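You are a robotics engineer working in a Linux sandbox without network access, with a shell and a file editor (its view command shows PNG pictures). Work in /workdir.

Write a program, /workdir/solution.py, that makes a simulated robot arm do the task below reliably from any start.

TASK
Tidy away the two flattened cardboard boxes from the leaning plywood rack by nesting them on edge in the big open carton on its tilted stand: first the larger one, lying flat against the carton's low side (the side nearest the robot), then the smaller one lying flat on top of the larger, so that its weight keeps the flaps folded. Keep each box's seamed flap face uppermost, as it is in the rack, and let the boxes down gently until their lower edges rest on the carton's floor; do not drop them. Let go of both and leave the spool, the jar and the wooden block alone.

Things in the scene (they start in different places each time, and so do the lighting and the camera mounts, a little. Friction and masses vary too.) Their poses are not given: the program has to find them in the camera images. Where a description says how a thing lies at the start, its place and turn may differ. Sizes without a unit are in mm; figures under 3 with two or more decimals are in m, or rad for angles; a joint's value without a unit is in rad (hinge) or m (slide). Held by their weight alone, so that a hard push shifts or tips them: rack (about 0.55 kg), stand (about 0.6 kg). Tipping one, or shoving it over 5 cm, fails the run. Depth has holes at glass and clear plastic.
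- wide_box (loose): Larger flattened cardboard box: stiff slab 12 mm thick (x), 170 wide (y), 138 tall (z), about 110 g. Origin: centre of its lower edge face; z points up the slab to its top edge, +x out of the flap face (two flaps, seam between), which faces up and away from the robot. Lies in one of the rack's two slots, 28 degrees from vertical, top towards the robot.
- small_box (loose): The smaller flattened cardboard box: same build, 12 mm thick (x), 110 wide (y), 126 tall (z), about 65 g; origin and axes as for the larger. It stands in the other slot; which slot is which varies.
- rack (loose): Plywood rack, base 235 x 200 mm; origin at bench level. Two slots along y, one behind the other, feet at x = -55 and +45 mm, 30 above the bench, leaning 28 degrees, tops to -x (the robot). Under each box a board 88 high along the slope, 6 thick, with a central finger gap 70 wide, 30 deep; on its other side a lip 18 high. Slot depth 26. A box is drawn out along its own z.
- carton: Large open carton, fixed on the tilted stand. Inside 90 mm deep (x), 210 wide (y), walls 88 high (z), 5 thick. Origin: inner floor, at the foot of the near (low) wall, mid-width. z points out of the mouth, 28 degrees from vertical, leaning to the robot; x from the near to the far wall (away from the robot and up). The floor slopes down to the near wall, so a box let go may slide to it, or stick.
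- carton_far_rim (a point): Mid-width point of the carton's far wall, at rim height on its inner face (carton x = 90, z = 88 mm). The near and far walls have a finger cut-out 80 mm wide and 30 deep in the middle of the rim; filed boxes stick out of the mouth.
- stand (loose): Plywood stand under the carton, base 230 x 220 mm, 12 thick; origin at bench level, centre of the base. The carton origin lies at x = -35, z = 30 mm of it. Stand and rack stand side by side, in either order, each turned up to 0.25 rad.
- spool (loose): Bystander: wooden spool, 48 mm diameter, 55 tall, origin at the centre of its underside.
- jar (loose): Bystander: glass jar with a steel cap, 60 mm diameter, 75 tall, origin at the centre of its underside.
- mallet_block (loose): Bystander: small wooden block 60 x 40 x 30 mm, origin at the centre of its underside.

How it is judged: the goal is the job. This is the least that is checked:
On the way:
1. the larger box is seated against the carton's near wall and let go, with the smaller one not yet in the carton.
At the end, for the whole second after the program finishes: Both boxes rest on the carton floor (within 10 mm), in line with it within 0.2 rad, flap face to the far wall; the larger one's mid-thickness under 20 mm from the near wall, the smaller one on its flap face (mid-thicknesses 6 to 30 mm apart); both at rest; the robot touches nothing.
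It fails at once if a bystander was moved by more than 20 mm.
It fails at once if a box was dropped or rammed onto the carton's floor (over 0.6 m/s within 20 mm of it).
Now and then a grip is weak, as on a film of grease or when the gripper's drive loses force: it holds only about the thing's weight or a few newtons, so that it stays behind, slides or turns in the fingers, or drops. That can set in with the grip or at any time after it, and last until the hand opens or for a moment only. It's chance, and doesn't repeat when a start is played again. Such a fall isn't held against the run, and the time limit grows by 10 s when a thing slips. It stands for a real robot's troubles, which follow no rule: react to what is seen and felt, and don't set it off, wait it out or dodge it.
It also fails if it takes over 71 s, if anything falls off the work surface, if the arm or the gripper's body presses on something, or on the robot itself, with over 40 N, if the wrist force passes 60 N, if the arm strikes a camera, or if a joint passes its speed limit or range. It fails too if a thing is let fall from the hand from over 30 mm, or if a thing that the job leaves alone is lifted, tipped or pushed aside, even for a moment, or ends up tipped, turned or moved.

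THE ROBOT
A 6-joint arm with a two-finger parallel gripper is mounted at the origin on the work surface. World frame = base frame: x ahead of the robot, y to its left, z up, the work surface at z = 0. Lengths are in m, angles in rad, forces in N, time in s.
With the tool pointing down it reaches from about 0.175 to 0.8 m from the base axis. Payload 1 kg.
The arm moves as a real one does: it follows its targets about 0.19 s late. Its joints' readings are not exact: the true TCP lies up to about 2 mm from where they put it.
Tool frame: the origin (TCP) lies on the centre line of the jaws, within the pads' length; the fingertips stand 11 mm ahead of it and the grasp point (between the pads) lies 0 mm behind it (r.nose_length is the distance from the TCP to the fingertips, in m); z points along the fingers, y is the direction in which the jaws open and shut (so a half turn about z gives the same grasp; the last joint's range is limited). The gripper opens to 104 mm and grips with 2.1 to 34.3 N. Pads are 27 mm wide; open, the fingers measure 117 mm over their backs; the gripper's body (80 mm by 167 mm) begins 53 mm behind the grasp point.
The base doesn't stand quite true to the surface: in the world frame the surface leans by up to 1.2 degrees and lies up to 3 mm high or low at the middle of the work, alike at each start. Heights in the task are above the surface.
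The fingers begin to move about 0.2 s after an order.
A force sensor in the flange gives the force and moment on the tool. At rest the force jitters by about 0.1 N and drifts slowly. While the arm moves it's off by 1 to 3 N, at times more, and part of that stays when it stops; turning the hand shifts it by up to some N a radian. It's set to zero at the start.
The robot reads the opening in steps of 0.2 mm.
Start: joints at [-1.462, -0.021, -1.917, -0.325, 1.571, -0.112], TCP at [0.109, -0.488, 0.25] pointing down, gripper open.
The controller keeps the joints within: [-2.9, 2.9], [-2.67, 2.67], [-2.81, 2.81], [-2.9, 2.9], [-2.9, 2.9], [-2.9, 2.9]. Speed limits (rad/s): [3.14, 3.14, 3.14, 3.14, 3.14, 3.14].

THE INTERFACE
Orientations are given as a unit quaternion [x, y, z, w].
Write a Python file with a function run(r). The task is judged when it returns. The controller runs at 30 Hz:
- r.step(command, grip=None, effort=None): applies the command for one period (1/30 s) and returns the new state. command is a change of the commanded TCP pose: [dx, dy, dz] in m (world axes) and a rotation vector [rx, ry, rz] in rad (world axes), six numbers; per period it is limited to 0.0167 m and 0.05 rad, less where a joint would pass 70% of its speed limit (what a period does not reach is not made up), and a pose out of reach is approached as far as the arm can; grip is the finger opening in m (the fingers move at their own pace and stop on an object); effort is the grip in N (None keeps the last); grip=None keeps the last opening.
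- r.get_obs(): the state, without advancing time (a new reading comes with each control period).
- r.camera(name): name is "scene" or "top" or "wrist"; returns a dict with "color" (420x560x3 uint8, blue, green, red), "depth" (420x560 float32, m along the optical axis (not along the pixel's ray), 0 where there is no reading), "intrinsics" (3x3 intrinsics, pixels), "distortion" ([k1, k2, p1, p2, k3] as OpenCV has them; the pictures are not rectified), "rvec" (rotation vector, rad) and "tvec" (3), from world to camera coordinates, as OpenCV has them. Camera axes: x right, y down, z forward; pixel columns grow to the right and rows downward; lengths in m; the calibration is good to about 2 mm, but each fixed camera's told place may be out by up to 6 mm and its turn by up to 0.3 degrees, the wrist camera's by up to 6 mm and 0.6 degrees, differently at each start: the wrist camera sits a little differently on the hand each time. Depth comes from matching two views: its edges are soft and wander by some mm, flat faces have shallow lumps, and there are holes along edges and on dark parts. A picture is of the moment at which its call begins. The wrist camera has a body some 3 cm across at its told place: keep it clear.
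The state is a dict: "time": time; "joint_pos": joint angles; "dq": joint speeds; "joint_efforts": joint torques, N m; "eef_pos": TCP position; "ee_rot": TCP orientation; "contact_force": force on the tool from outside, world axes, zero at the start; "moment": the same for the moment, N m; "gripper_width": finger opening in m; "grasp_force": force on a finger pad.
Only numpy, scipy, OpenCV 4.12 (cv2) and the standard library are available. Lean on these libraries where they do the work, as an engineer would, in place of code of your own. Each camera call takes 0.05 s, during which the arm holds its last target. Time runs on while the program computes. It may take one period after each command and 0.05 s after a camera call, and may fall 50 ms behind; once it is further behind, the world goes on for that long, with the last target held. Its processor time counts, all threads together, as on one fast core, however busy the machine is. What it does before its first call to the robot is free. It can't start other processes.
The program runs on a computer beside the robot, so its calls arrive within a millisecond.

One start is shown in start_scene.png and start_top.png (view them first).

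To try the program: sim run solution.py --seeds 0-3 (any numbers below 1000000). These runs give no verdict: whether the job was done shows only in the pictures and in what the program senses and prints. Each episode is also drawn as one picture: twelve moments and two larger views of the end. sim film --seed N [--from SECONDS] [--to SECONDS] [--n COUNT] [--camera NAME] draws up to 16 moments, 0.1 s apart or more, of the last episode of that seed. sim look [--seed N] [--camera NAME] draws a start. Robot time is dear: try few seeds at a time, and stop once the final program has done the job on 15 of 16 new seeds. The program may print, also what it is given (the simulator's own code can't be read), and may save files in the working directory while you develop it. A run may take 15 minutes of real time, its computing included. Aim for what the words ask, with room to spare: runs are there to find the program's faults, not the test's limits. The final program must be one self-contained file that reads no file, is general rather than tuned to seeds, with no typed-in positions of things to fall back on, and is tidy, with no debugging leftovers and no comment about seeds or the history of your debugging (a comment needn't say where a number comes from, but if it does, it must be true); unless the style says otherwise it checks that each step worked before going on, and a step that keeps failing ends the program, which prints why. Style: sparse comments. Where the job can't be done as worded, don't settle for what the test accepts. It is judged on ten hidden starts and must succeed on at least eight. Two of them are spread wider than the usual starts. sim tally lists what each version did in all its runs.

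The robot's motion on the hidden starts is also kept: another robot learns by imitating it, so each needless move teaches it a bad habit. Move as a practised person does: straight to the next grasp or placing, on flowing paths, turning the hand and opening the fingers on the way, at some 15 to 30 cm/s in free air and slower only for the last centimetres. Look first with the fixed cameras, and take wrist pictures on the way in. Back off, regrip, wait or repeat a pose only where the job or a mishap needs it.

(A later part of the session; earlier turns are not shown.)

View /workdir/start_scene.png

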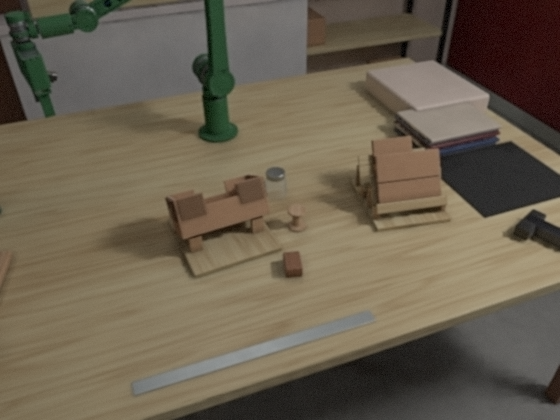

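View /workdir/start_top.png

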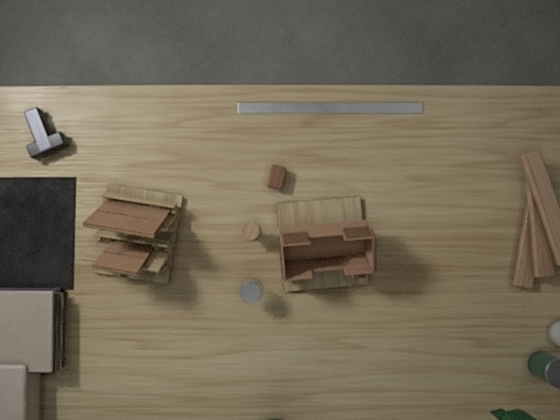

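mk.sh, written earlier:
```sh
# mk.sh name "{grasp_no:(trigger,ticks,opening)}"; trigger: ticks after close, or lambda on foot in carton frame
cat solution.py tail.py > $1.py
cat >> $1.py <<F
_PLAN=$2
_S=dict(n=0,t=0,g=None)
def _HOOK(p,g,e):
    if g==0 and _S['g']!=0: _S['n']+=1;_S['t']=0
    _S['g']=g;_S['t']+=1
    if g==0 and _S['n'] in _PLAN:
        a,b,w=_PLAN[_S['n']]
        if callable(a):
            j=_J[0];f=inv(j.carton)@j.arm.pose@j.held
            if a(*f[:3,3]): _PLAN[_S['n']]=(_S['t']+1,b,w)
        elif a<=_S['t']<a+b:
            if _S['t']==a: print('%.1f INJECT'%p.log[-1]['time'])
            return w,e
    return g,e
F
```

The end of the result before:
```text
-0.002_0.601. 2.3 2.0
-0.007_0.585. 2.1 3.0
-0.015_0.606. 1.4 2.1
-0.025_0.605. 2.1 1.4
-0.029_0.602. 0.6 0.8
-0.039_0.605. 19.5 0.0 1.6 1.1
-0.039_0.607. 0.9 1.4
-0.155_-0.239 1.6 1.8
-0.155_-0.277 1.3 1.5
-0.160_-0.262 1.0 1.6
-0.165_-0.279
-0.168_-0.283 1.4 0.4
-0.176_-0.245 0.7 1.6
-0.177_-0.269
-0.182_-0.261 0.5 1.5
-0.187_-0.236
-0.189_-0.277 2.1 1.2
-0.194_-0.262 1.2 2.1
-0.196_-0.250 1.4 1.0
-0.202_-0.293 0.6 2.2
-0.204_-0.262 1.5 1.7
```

```bash
cd /workdir; sh mk.sh fa "{1:(lambda x,y,z:abs(y)<.02 and z<.135,10,.03),2:(lambda x,y,z:abs(y)<.25,2,.02)}"; sim run fa.py --seeds 1004
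```

```text
seed 1004: ran (17.22 s, 0.07 s of it while the program computed)
  peaks (forces smoothed over 0.04 s; joint_speed as a share of its limit): {'wrist_N': 4.43, 'joint_speed': 0.38}
  printed:
    3.0 see_box [ 0.1 11.8  4.6] [ 0.008  0.    -0.007]
    7.3 INJECT
    The larger box has slipped by 17 mm.
    7.6 check_hold 17.5 [  0.    0.8 -18.9] 0.001
    8.1 check_hold None
    8.1 set_down False
    8.8 see_gap 1.0 [  6.6 -13.7  -0.4] [-0.005 -0.    -0.019]
    The larger box is seated, its foot about 1 mm off its bed.
    10.7 see_box [-0.  -5.  -0.3] [-0.002  0.     0.004]
    13.9 INJECT
    14.3 set_down False
    Looking for the smaller box again.
    Stopped: the smaller box has fallen where its top edge cannot be gripped
    key -0.026_0.591 end 15.8 j6 2.06 lowgrip [(14.1, 0.1), (14.2, 0.0)] [(14.2, 0.0)]
seed 1004 drawn, picture: /workdir/pics/film_48_1004.png
1 run
```

```bash
cd /workdir; sim run solution.py --seeds 52000-52007 | grep -v drawn; sim run solution.py --seeds 52008-52015 | grep -v drawn; python3 - <<'E'
import cv2,numpy as np,glob
for n,ks in(('a',range(52000,52008)),('b',range(52008,52016))):
    ims=[cv2.imread(sorted(glob.glob(f'/workdir/pics/film_*_{k}.png'))[-1]) for k in ks]
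    ims=[np.hstack([np.vstack([i[:225,:300],i[450:675,900:]]),i[675:1125,130:430],i[675:1125,700:1100]]) for i in ims]
    cv2.imwrite(f'/workdir/pics/{n}.png',np.vstack([np.hstack(ims[i:i+2]) for i in(0,2,4,6)]))
E
```

View /workdir/pics/a.png

View /workdir/pics/b.png

```text
seed 52000: ran (20.77 s, 0.17 s of it while the program computed)
  peaks (forces smoothed over 0.04 s; joint_speed as a share of its limit): {'wrist_N': 7.67, 'joint_speed': 0.24}
  printed:
    The larger box is seated, its foot about 2 mm off its bed.
    The smaller box is seated, its foot about 1 mm off its bed.
    Both boxes are nested in the carton.
seed 52001: ran (21.14 s, 0.17 s of it while the program computed)
  peaks (forces smoothed over 0.04 s; joint_speed as a share of its limit): {'wrist_N': 9.2, 'joint_speed': 0.33}
  printed:
    The larger box is seated, its foot about 0 mm off its bed.
    The smaller box is seated, its foot about 1 mm off its bed.
    Both boxes are nested in the carton.
seed 52002: ran (20.93 s, 0.17 s of it while the program computed)
  peaks (forces smoothed over 0.04 s; joint_speed as a share of its limit): {'wrist_N': 7.98, 'joint_speed': 0.27}
  printed:
    The larger box is seated, its foot about 1 mm off its bed.
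    The smaller box is seated, its foot about 1 mm off its bed.
    Both boxes are nested in the carton.
seed 52003: ran (20.52 s, 0.16 s of it while the program computed)
  peaks (forces smoothed over 0.04 s; joint_speed as a share of its limit): {'wrist_N': 6.2, 'joint_speed': 0.33}
  printed:
    The larger box is seated, its foot about 1 mm off its bed.
    The smaller box is seated, its foot about 1 mm off its bed.
    Both boxes are nested in the carton.
seed 52004: ran (21.5 s)
  peaks (forces smoothed over 0.04 s; joint_speed as a share of its limit): {'wrist_N': 7.68, 'joint_speed': 0.33}
  printed:
    The larger box is seated, its foot about 1 mm off its bed.
    The smaller box is seated, its foot about 2 mm off its bed.
    Both boxes are nested in the carton.
seed 52005: ran (24.01 s, 0.09 s of it while the program computed)
  peaks (forces smoothed over 0.04 s; joint_speed as a share of its limit): {'wrist_N': 7.7, 'joint_speed': 0.39}
  printed:
    The larger box is seated, its foot about 1 mm off its bed.
    The smaller box has slipped by 10 mm.
    Looking for the smaller box again.
    The smaller box is seated, its foot about 2 mm off its bed.
    Both boxes are nested in the carton.
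seed 52006: ran (21.46 s, 0.12 s of it while the program computed)
  peaks (forces smoothed over 0.04 s; joint_speed as a share of its limit): {'wrist_N': 6.66, 'joint_speed': 0.42}
  printed:
    The larger box is seated, its foot about 1 mm off its bed.
    The smaller box is seated, its foot about 1 mm off its bed.
    Both boxes are nested in the carton.
seed 52007: ran (20.7 s)
  peaks (forces smoothed over 0.04 s; joint_speed as a share of its limit): {'wrist_N': 5.55, 'joint_speed': 0.26}
  printed:
    The larger box is seated, its foot about 0 mm off its bed.
    The smaller box has slipped by 7 mm.
    The smaller box is seated, its foot about 0 mm off its bed.
    Both boxes are nested in the carton.
8 run
seed 52008: ran (21.74 s, 0.17 s of it while the program computed)
  peaks (forces smoothed over 0.04 s; joint_speed as a share of its limit): {'wrist_N': 8.12, 'joint_speed': 0.37}
  printed:
    The larger box is seated, its foot about 1 mm off its bed.
    The smaller box is seated, its foot about 1 mm off its bed.
    Both boxes are nested in the carton.
seed 52009: ran (19.63 s, 0.17 s of it while the program computed)
  peaks (forces smoothed over 0.04 s; joint_speed as a share of its limit): {'wrist_N': 8.6, 'joint_speed': 0.37}
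  printed:
    The larger box is seated, its foot about 1 mm off its bed.
    The smaller box is seated, its foot about 1 mm off its bed.
    Both boxes are nested in the carton.
seed 52010: ran (23.64 s, 0.16 s of it while the program computed)
  peaks (forces smoothed over 0.04 s; joint_speed as a share of its limit): {'wrist_N': 10.26, 'joint_speed': 0.36}
  printed:
    The larger box has slipped by 8 mm.
    Looking for the larger box again.
    The larger box is seated, its foot about 4 mm off its bed.
    The smaller box is seated, its foot about 0 mm off its bed.
    Both boxes are nested in the carton.
seed 52011: ran (20.8 s, 0.17 s of it while the program computed)
  peaks (forces smoothed over 0.04 s; joint_speed as a share of its limit): {'wrist_N': 7.54, 'joint_speed': 0.37}
  printed:
    The larger box is seated, its foot about 1 mm off its bed.
    The smaller box is seated, its foot about 1 mm off its bed.
    Both boxes are nested in the carton.
seed 52012: ran (20.17 s)
  peaks (forces smoothed over 0.04 s; joint_speed as a share of its limit): {'wrist_N': 7.65, 'joint_speed': 0.26}
  printed:
    The larger box is seated, its foot about 1 mm off its bed.
    The smaller box is seated, its foot about 0 mm off its bed.
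    Both boxes are nested in the carton.
seed 52013: ran (23.08 s)
  peaks (forces smoothed over 0.04 s; joint_speed as a share of its limit): {'wrist_N': 7.11, 'joint_speed': 0.3}
  printed:
    The larger box is seated, its foot about 1 mm off its bed.
    The smaller box has slipped by 6 mm.
    Looking for the smaller box again.
    The smaller box is seated, its foot about 0 mm off its bed.
    Both boxes are nested in the carton.
seed 52014: ran (24.37 s)
  peaks (forces smoothed over 0.04 s; joint_speed as a share of its limit): {'wrist_N': 7.06, 'joint_speed': 0.34}
  printed:
    The larger box is seated, its foot about 1 mm off its bed.
    Looking for the smaller box again.
    The smaller box is seated, its foot about 1 mm off its bed.
    Both boxes are nested in the carton.
seed 52015: ran (21.95 s, 0.12 s of it while the program computed)
  peaks (forces smoothed over 0.04 s; joint_speed as a share of its limit): {'wrist_N': 11.75, 'joint_speed': 0.31}
  printed:
    The larger box is seated, its foot about 1 mm off its bed.
    The smaller box is seated, its foot about 0 mm off its bed.
    Both boxes are nested in the carton.
8 run
```

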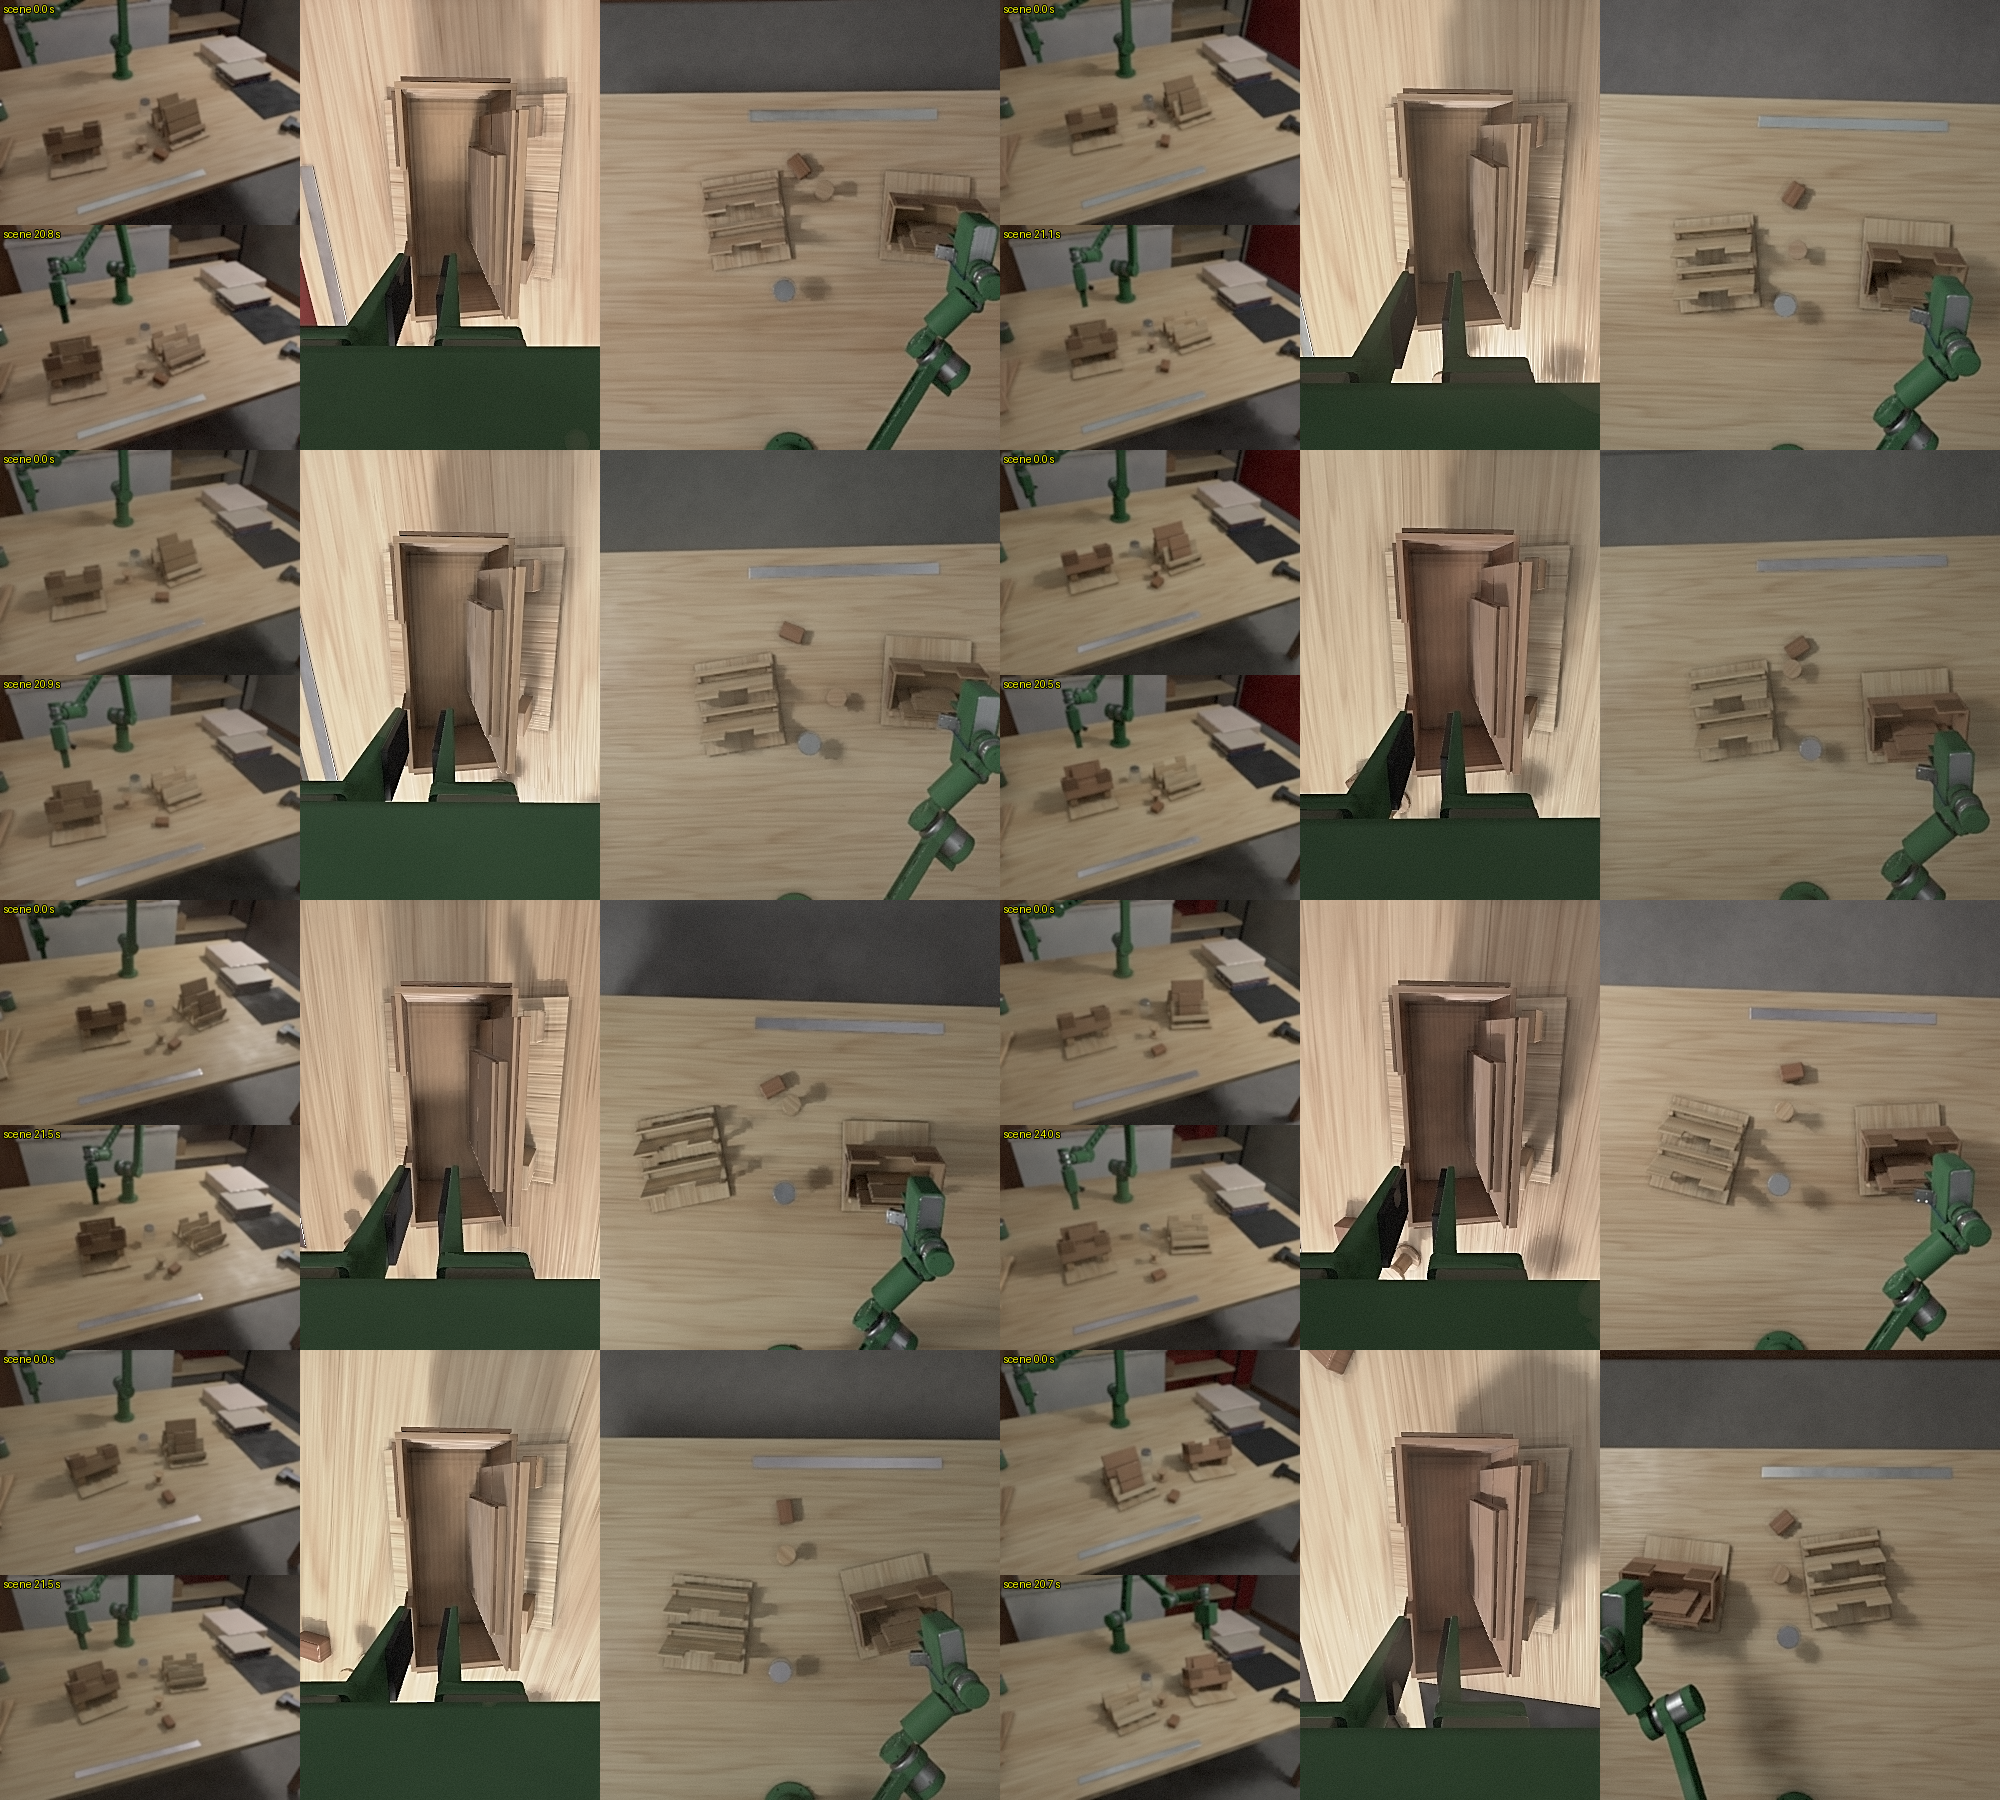

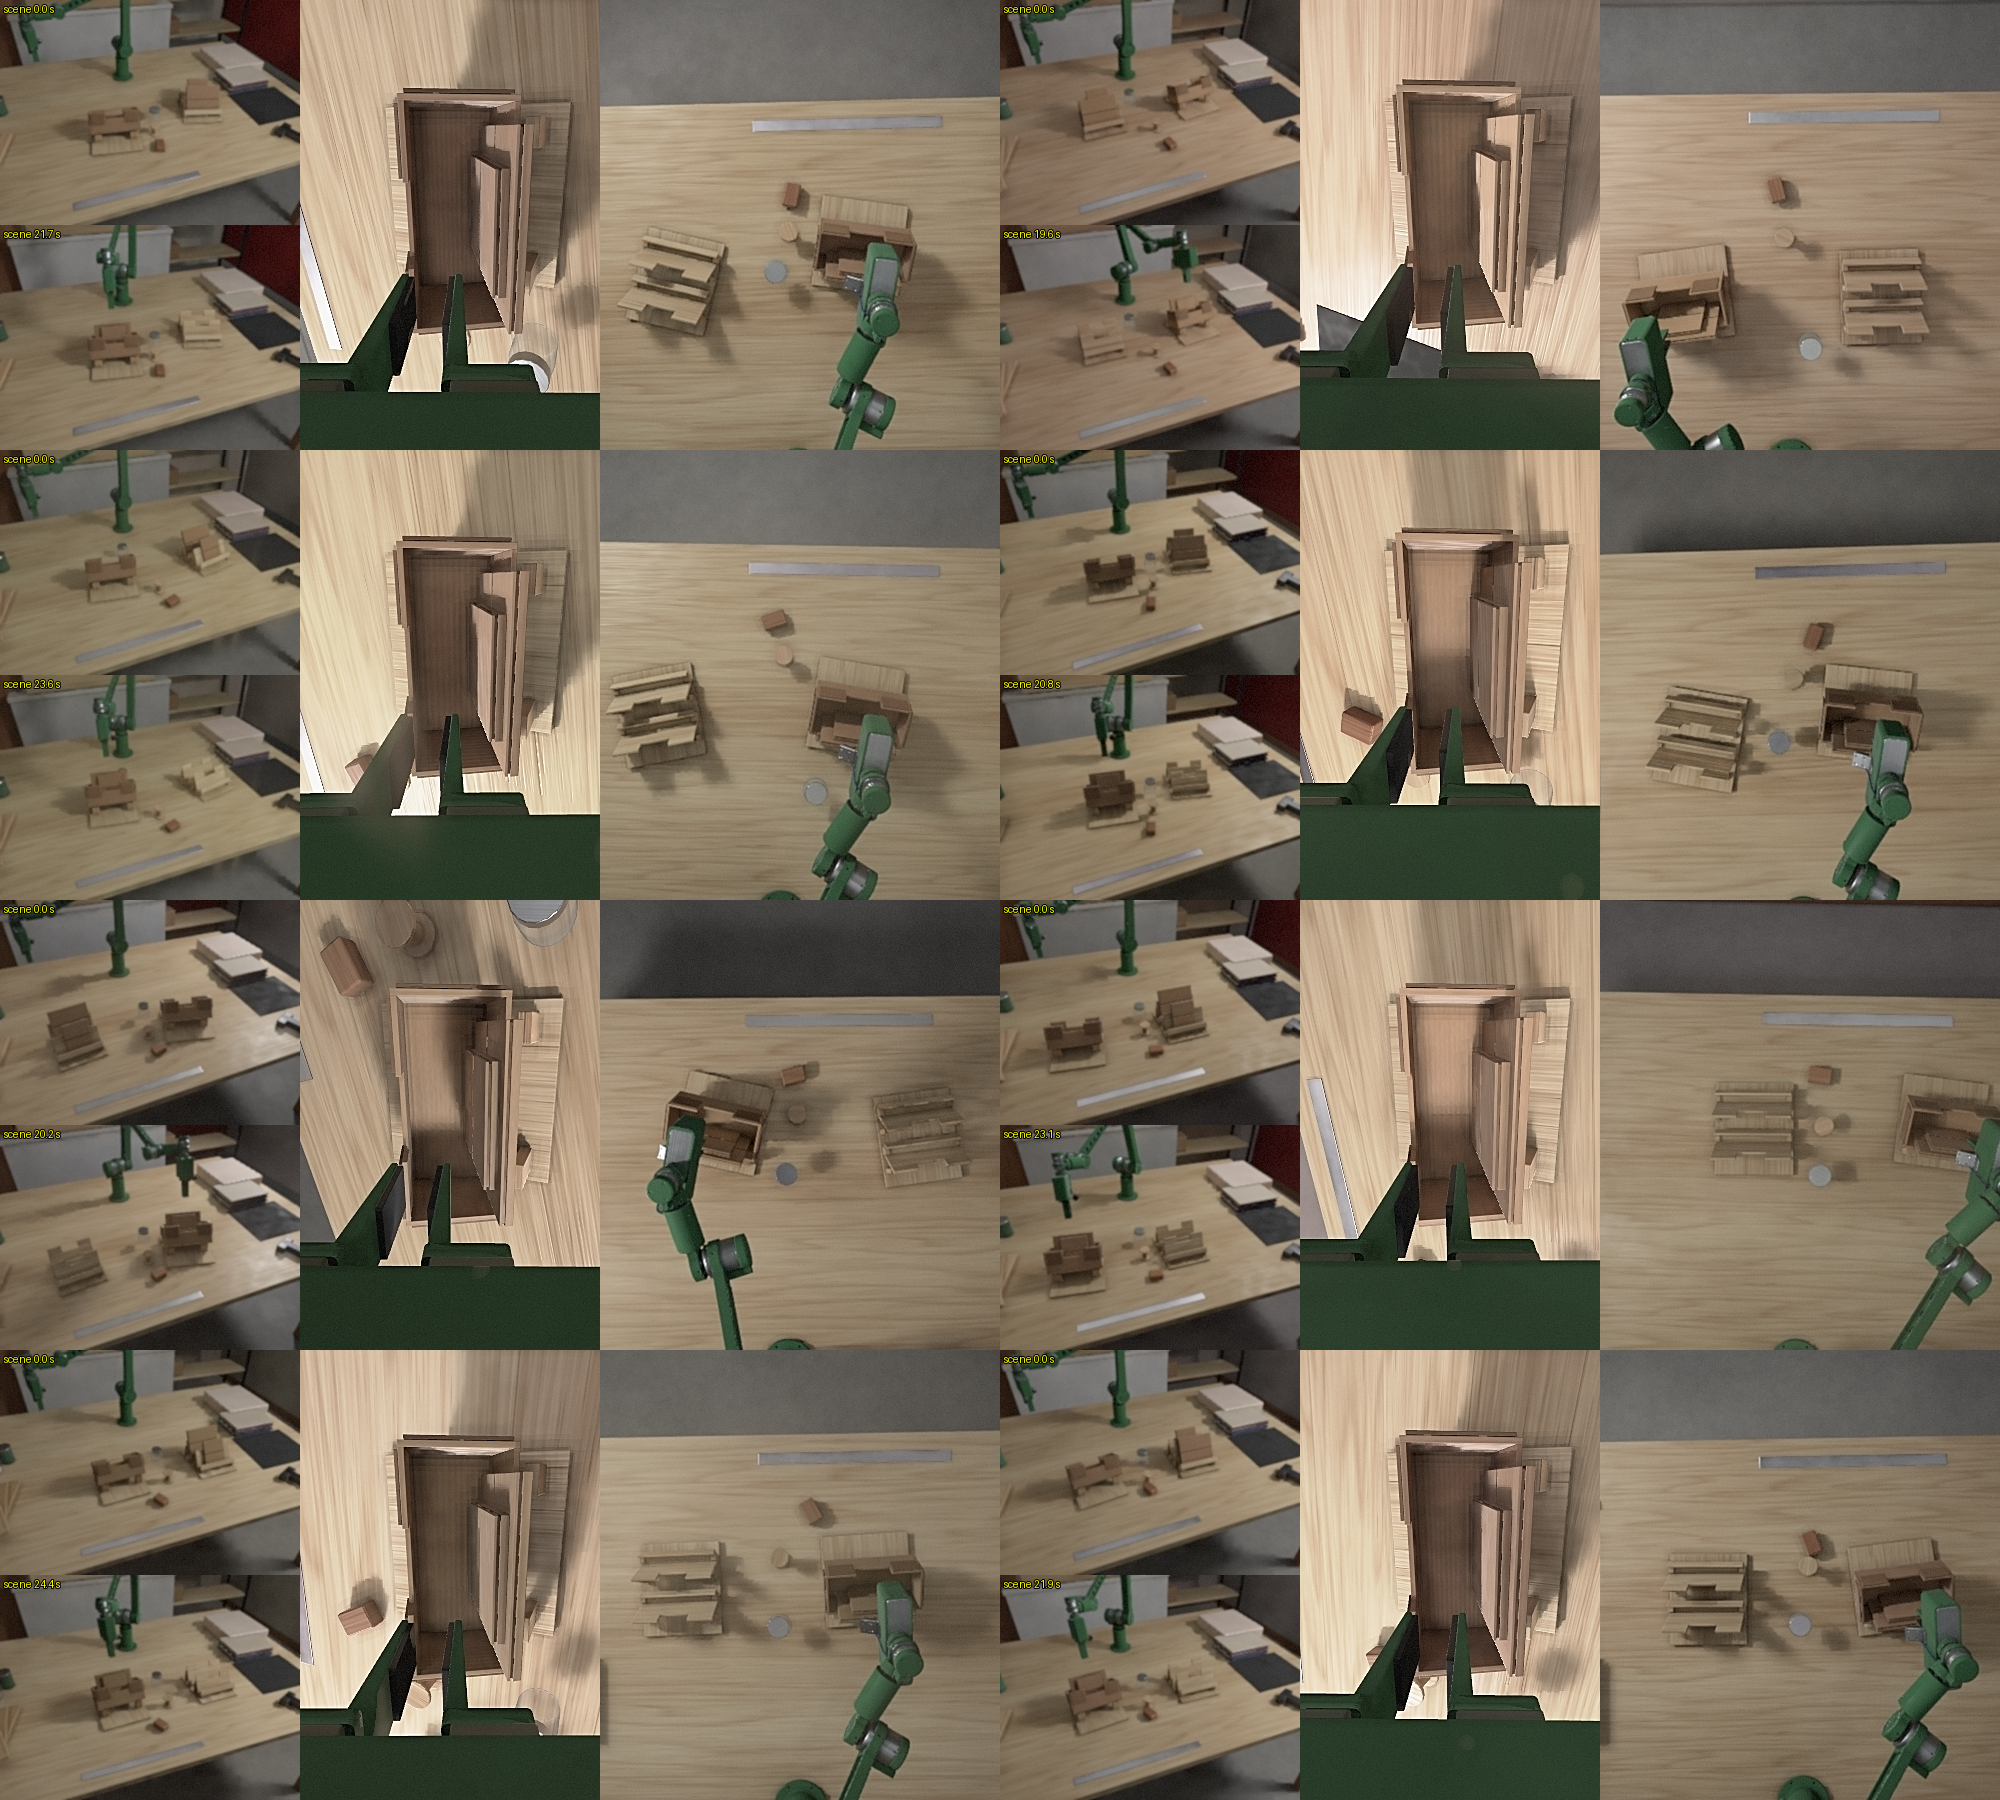

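```bash
cd /workdir; sh mk.sh dev "{}"; for k in 52005 52010 52013 52014; do sim run dev.py --seeds $k | grep -v -e drawn -e '^1 run' -e 'is seated'; done; sim tally | tail -8; sed -n 1,100p solution.py
```

```text
seed 52005: ran (22.19 s, 0.12 s of it while the program computed)
  peaks (forces smoothed over 0.04 s; joint_speed as a share of its limit): {'wrist_N': 6.68, 'joint_speed': 0.39}
  printed:
    3.4 see_box [4.  2.7 2.7] [ 0.007 -0.     0.003]
    10.6 see_gap 0.5 [ 5.7  2.2 -1.3] [-0.001 -0.    -0.001]
    13.0 see_box [ 0.  -9.  -0.6] [-0.005 -0.    -0.005]
    20.8 see_gap 1.5 [19.5  0.8 -0.7] [-0.001  0.001 -0.   ]
    20.8 see_gap 4.0 [ 8.3  3.  -1.3] [ 0.001  0.    -0.012]
    Both boxes are nested in the carton.
    key -0.047_0.588 end 20.8 j6 2.32 lowgrip [] []
seed 52010: ran (21.17 s)
  peaks (forces smoothed over 0.04 s; joint_speed as a share of its limit): {'wrist_N': 10.92, 'joint_speed': 0.36}
  printed:
    3.3 see_box [-2.4  1.3 -6.8] [-0.02  -0.    -0.032]
    10.2 see_gap 1.3 [ 5.2 -0.7 -0.2] [ 0.     0.    -0.001]
    12.3 see_box [-0.3  1.  -0.5] [-0.001 -0.    -0.006]
    19.8 see_gap 0.2 [18.2  1.7 -0.2] [-0.001  0.001 -0.   ]
    19.8 see_gap 1.6 [ 6.9  1.  -0.4] [ 0.002  0.    -0.01 ]
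    Both boxes are nested in the carton.
    key -0.046_0.603 end 19.8 j6 1.94 lowgrip [] []
seed 52013: ran (21.02 s, 0.12 s of it while the program computed)
  peaks (forces smoothed over 0.04 s; joint_speed as a share of its limit): {'wrist_N': 8.18, 'joint_speed': 0.3}
  printed:
    3.0 see_box [1.8 3.6 0.2] [ 0.012 -0.     0.001]
    10.0 see_gap 0.6 [ 5.7  1.8 -0.7] [ 0.002  0.    -0.001]
    12.1 see_box [-0.1 -5.1 -0.5] [ 0.004 -0.     0.006]
    19.7 see_gap 1.0 [19.   2.3 -0.8] [ 0.004 -0.005 -0.   ]
    19.7 see_gap 2.5 [ 7.4  2.8 -0.9] [-0.001  0.     0.001]
    Both boxes are nested in the carton.
    key -0.010_0.600 end 19.7 j6 1.70 lowgrip [] []
seed 52014: ran (21.23 s)
  peaks (forces smoothed over 0.04 s; joint_speed as a share of its limit): {'wrist_N': 8.94, 'joint_speed': 0.34}
  printed:
    3.4 see_box [ 4.9 -0.6 11.7] [-0.014 -0.    -0.028]
    10.2 see_gap 0.8 [ 5.6  2.1 -0.6] [ 0.    -0.     0.001]
    12.3 see_box [ 0.3  2.6 -0.3] [ 0.004  0.    -0.002]
    19.9 see_gap 1.2 [19.2  2.1 -0.4] [ 0.    -0.008 -0.   ]
    19.9 see_gap 2.0 [ 7.2  3.  -0.5] [ 0.001  0.    -0.006]
    Both boxes are nested in the carton.
    key 0.002_0.578 end 19.9 j6 2.07 lowgrip [] []
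version 14, fb.py: 1 runs, on seeds 12; peak wrist force 6 N, highest fall 0 mm, largest shift of a thing to be left alone 1 mm
version 15, fa.py: 1 runs, on seeds 2; peak wrist force 7 N, highest fall 52 mm, largest shift of a thing to be left alone 0 mm
version 16, fb.py: 1 runs, on seeds 4; peak wrist force 16 N, highest fall 15 mm, largest shift of a thing to be left alone 0 mm
version 17, solution.py: 8 runs, on seeds 1000-1007; peak wrist force 12 N, highest fall 0 mm, largest shift of a thing to be left alone 0 mm
version 18, dev.py: 1 runs, on seeds 1007; peak wrist force 8 N, highest fall 0 mm, largest shift of a thing to be left alone 0 mm
version 19, fa.py: 1 runs, on seeds 1004; peak wrist force 4 N, highest fall 51 mm, largest shift of a thing to be left alone 2 mm
version 20, solution.py as it stands: 16 runs, on seeds 52000-52015; peak wrist force 12 N, highest fall 0 mm, largest shift of a thing to be left alone 2 mm
version 21, dev.py: 4 runs, on seeds 52005,52010,52013-52014; peak wrist force 11 N, highest fall 0 mm, largest shift of a thing to be left alone 0 mm
"""Nest two flattened boxes from the leaning rack in the tilted carton, the larger one first."""
from collections import deque, namedtuple

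import cv2
import numpy as np
from numpy.linalg import inv, norm
from scipy.sparse import coo_matrix
from scipy.sparse.csgraph import connected_components
from scipy.spatial import cKDTree
from scipy.spatial.transform import Rotation

cv2.setNumThreads(1)


class Failure(Exception):
    pass


def pose(rotation=np.eye(3), position=(0, 0, 0)):
    T = np.eye(4)
    T[:3, :3], T[:3, 3] = rotation, position
    return T


def shift(x=0, y=0, z=0):
    return pose(position=(x, y, z))


def turn(x=0, y=0, z=0):
    return pose(Rotation.from_rotvec([x, y, z]).as_matrix())


def apply(T, points):
    return points @ T[:3, :3].T + T[:3, 3]


def block(x0, x1, y0, y1, z0, z1):
    """Opposite corners in m, from bounds in mm."""
    return np.array([[x0, y0, z0], [x1, y1, z1]]) / 1000


def grown(corners, margin):
    return corners + [[-margin], [margin]]


def inside(points, corners):
    (x0, y0, z0), (x1, y1, z1) = corners
    x, y, z = points.T
    return (x > x0) & (x < x1) & (y > y0) & (y < y1) & (z > z0) & (z < z1)


# entry: height above the carton's floor on arrival. bed: carton x of the face the box comes to
# lie on. tilt: how far its top is held off that face as it is set down; the smaller box needs
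# room for a finger between it and the larger. release: opening that lets it go.
Box = namedtuple("Box", "name width height grip_depth entry bed tilt release")
WIDE = Box("larger box", 0.170, 0.138, 0.031, 0.150, 0.000, 0.02, 0.030)
SMALL = Box("smaller box", 0.110, 0.126, 0.026, 0.165, 0.012, 0.135, 0.018)
HALF = 0.006
RIM = 0.088
LEAN = np.radians(28)
CARTON_ON_STAND = shift(-0.035, 0, 0.030) @ turn(y=-LEAN)
SLOTS_ON_RACK = [shift(x, 0, 0.030) @ turn(y=-LEAN) for x in (-0.055, 0.045)]
CARTON_PARTS = [block(-5, 95, -110, 110, -5, 0), block(-5, 95, -110, -105, 0, 88),
                block(-5, 95, 105, 110, 0, 88)] + [
    block(x, x + 5, *rest) for x in (-5, 90)
    for rest in ((-110, 110, 0, 58), (-110, -40, 0, 88), (40, 110, 0, 88))]
SLOT_PARTS = [block(-12, -6, -90, 90, 0, 58), block(-12, -6, -90, -35, 0, 88),
              block(-12, -6, 35, 90, 0, 88), block(20, 26, -90, 90, 0, 18),
              block(-12, 26, -90, 90, -6, 0)]
# Inner faces of the carton, less a margin where depth is soft.
CARTON_FACES = [block(8, 82, -97, 97, 0, 0), block(90, 90, -97, 97, 8, 50),
                block(90, 90, -97, -48, 50, 80), block(90, 90, 48, 97, 50, 80),
                block(12, 78, 105, 105, 10, 78), block(12, 78, -105, -105, 10, 78)]
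NEAR_WALL = [block(0, 0, -97, 97, 8, 50), block(0, 0, -97, -48, 50, 80),
             block(0, 0, 48, 97, 50, 80)]

HAND_DOWN = pose([[0, -1, 0], [-1, 0, 0], [0, 0, -1]])
FINGER_FLANK_X, PAD_HEEL_Z = 0.0125, -0.0325
WRIST_EYE = np.array([0.08, 0.02, -0.137])
# Gripped a little more upright than it lies, a box comes away from its support and the
# gripper's body clears the box in front.
GRASP_LINE = shift(x=0.002) @ turn(y=0.06)
GRIPPER_BODY = block(-42, 42, -86, 86, -200, -50)
FINGERS = [block(-15, 15, -32, -20, -50, 13), block(-15, 15, 20, 32, -50, 13)]
OPENING, EFFORT = 0.044, 16.0
FREE, NEAR, FINE, CREEP = 0.28, 0.16, 0.045, 0.012
CAREFUL = 0.6
DRAW_OUT = 0.150
SLIP, SEATED = 0.005, 0.007
TRIES = 4


def slab(box):
    return np.array([[-HALF, -box.width / 2, 0], [HALF, box.width / 2, box.height]])


# ---------------------------------------------------------------- top camera

CELL, PATCH = 0.006, 44
MAP_CORNER, MAP_SHAPE = np.array([0.10, -0.70]), (140, 234)
```

```bash
cd /workdir; sim tally; rm -rf data __pycache__ out.txt mk.sh $(ls *.py | grep -v '^solution.py$'); ls
```

```text
versions 1-9: 31 runs
version 10, fb.py: 1 runs, on seeds 3; peak wrist force 9 N, highest fall 68 mm, largest shift of a thing to be left alone 0 mm
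version 11, fc.py: 1 runs, on seeds 4; peak wrist force 3 N, highest fall 31 mm, largest shift of a thing to be left alone 0 mm
version 12, fd.py: 1 runs, on seeds 5; peak wrist force 4 N, highest fall 78 mm, largest shift of a thing to be left alone 0 mm
version 13, fa.py: 1 runs, on seeds 6; peak wrist force 6 N, highest fall 0 mm, largest shift of a thing to be left alone 0 mm
version 14, fb.py: 1 runs, on seeds 12; peak wrist force 6 N, highest fall 0 mm, largest shift of a thing to be left alone 1 mm
version 15, fa.py: 1 runs, on seeds 2; peak wrist force 7 N, highest fall 52 mm, largest shift of a thing to be left alone 0 mm
version 16, fb.py: 1 runs, on seeds 4; peak wrist force 16 N, highest fall 15 mm, largest shift of a thing to be left alone 0 mm
version 17, solution.py: 8 runs, on seeds 1000-1007; peak wrist force 12 N, highest fall 0 mm, largest shift of a thing to be left alone 0 mm
version 18, dev.py: 1 runs, on seeds 1007; peak wrist force 8 N, highest fall 0 mm, largest shift of a thing to be left alone 0 mm
version 19, fa.py: 1 runs, on seeds 1004; peak wrist force 4 N, highest fall 51 mm, largest shift of a thing to be left alone 2 mm
version 20, solution.py as it stands: 16 runs, on seeds 52000-52015; peak wrist force 12 N, highest fall 0 mm, largest shift of a thing to be left alone 2 mm
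version 21, dev.py: 4 runs, on seeds 52005,52010,52013-52014; peak wrist force 11 N, highest fall 0 mm, largest shift of a thing to be left alone 0 mm
pics
solution.py
start_scene.png
start_top.png
```

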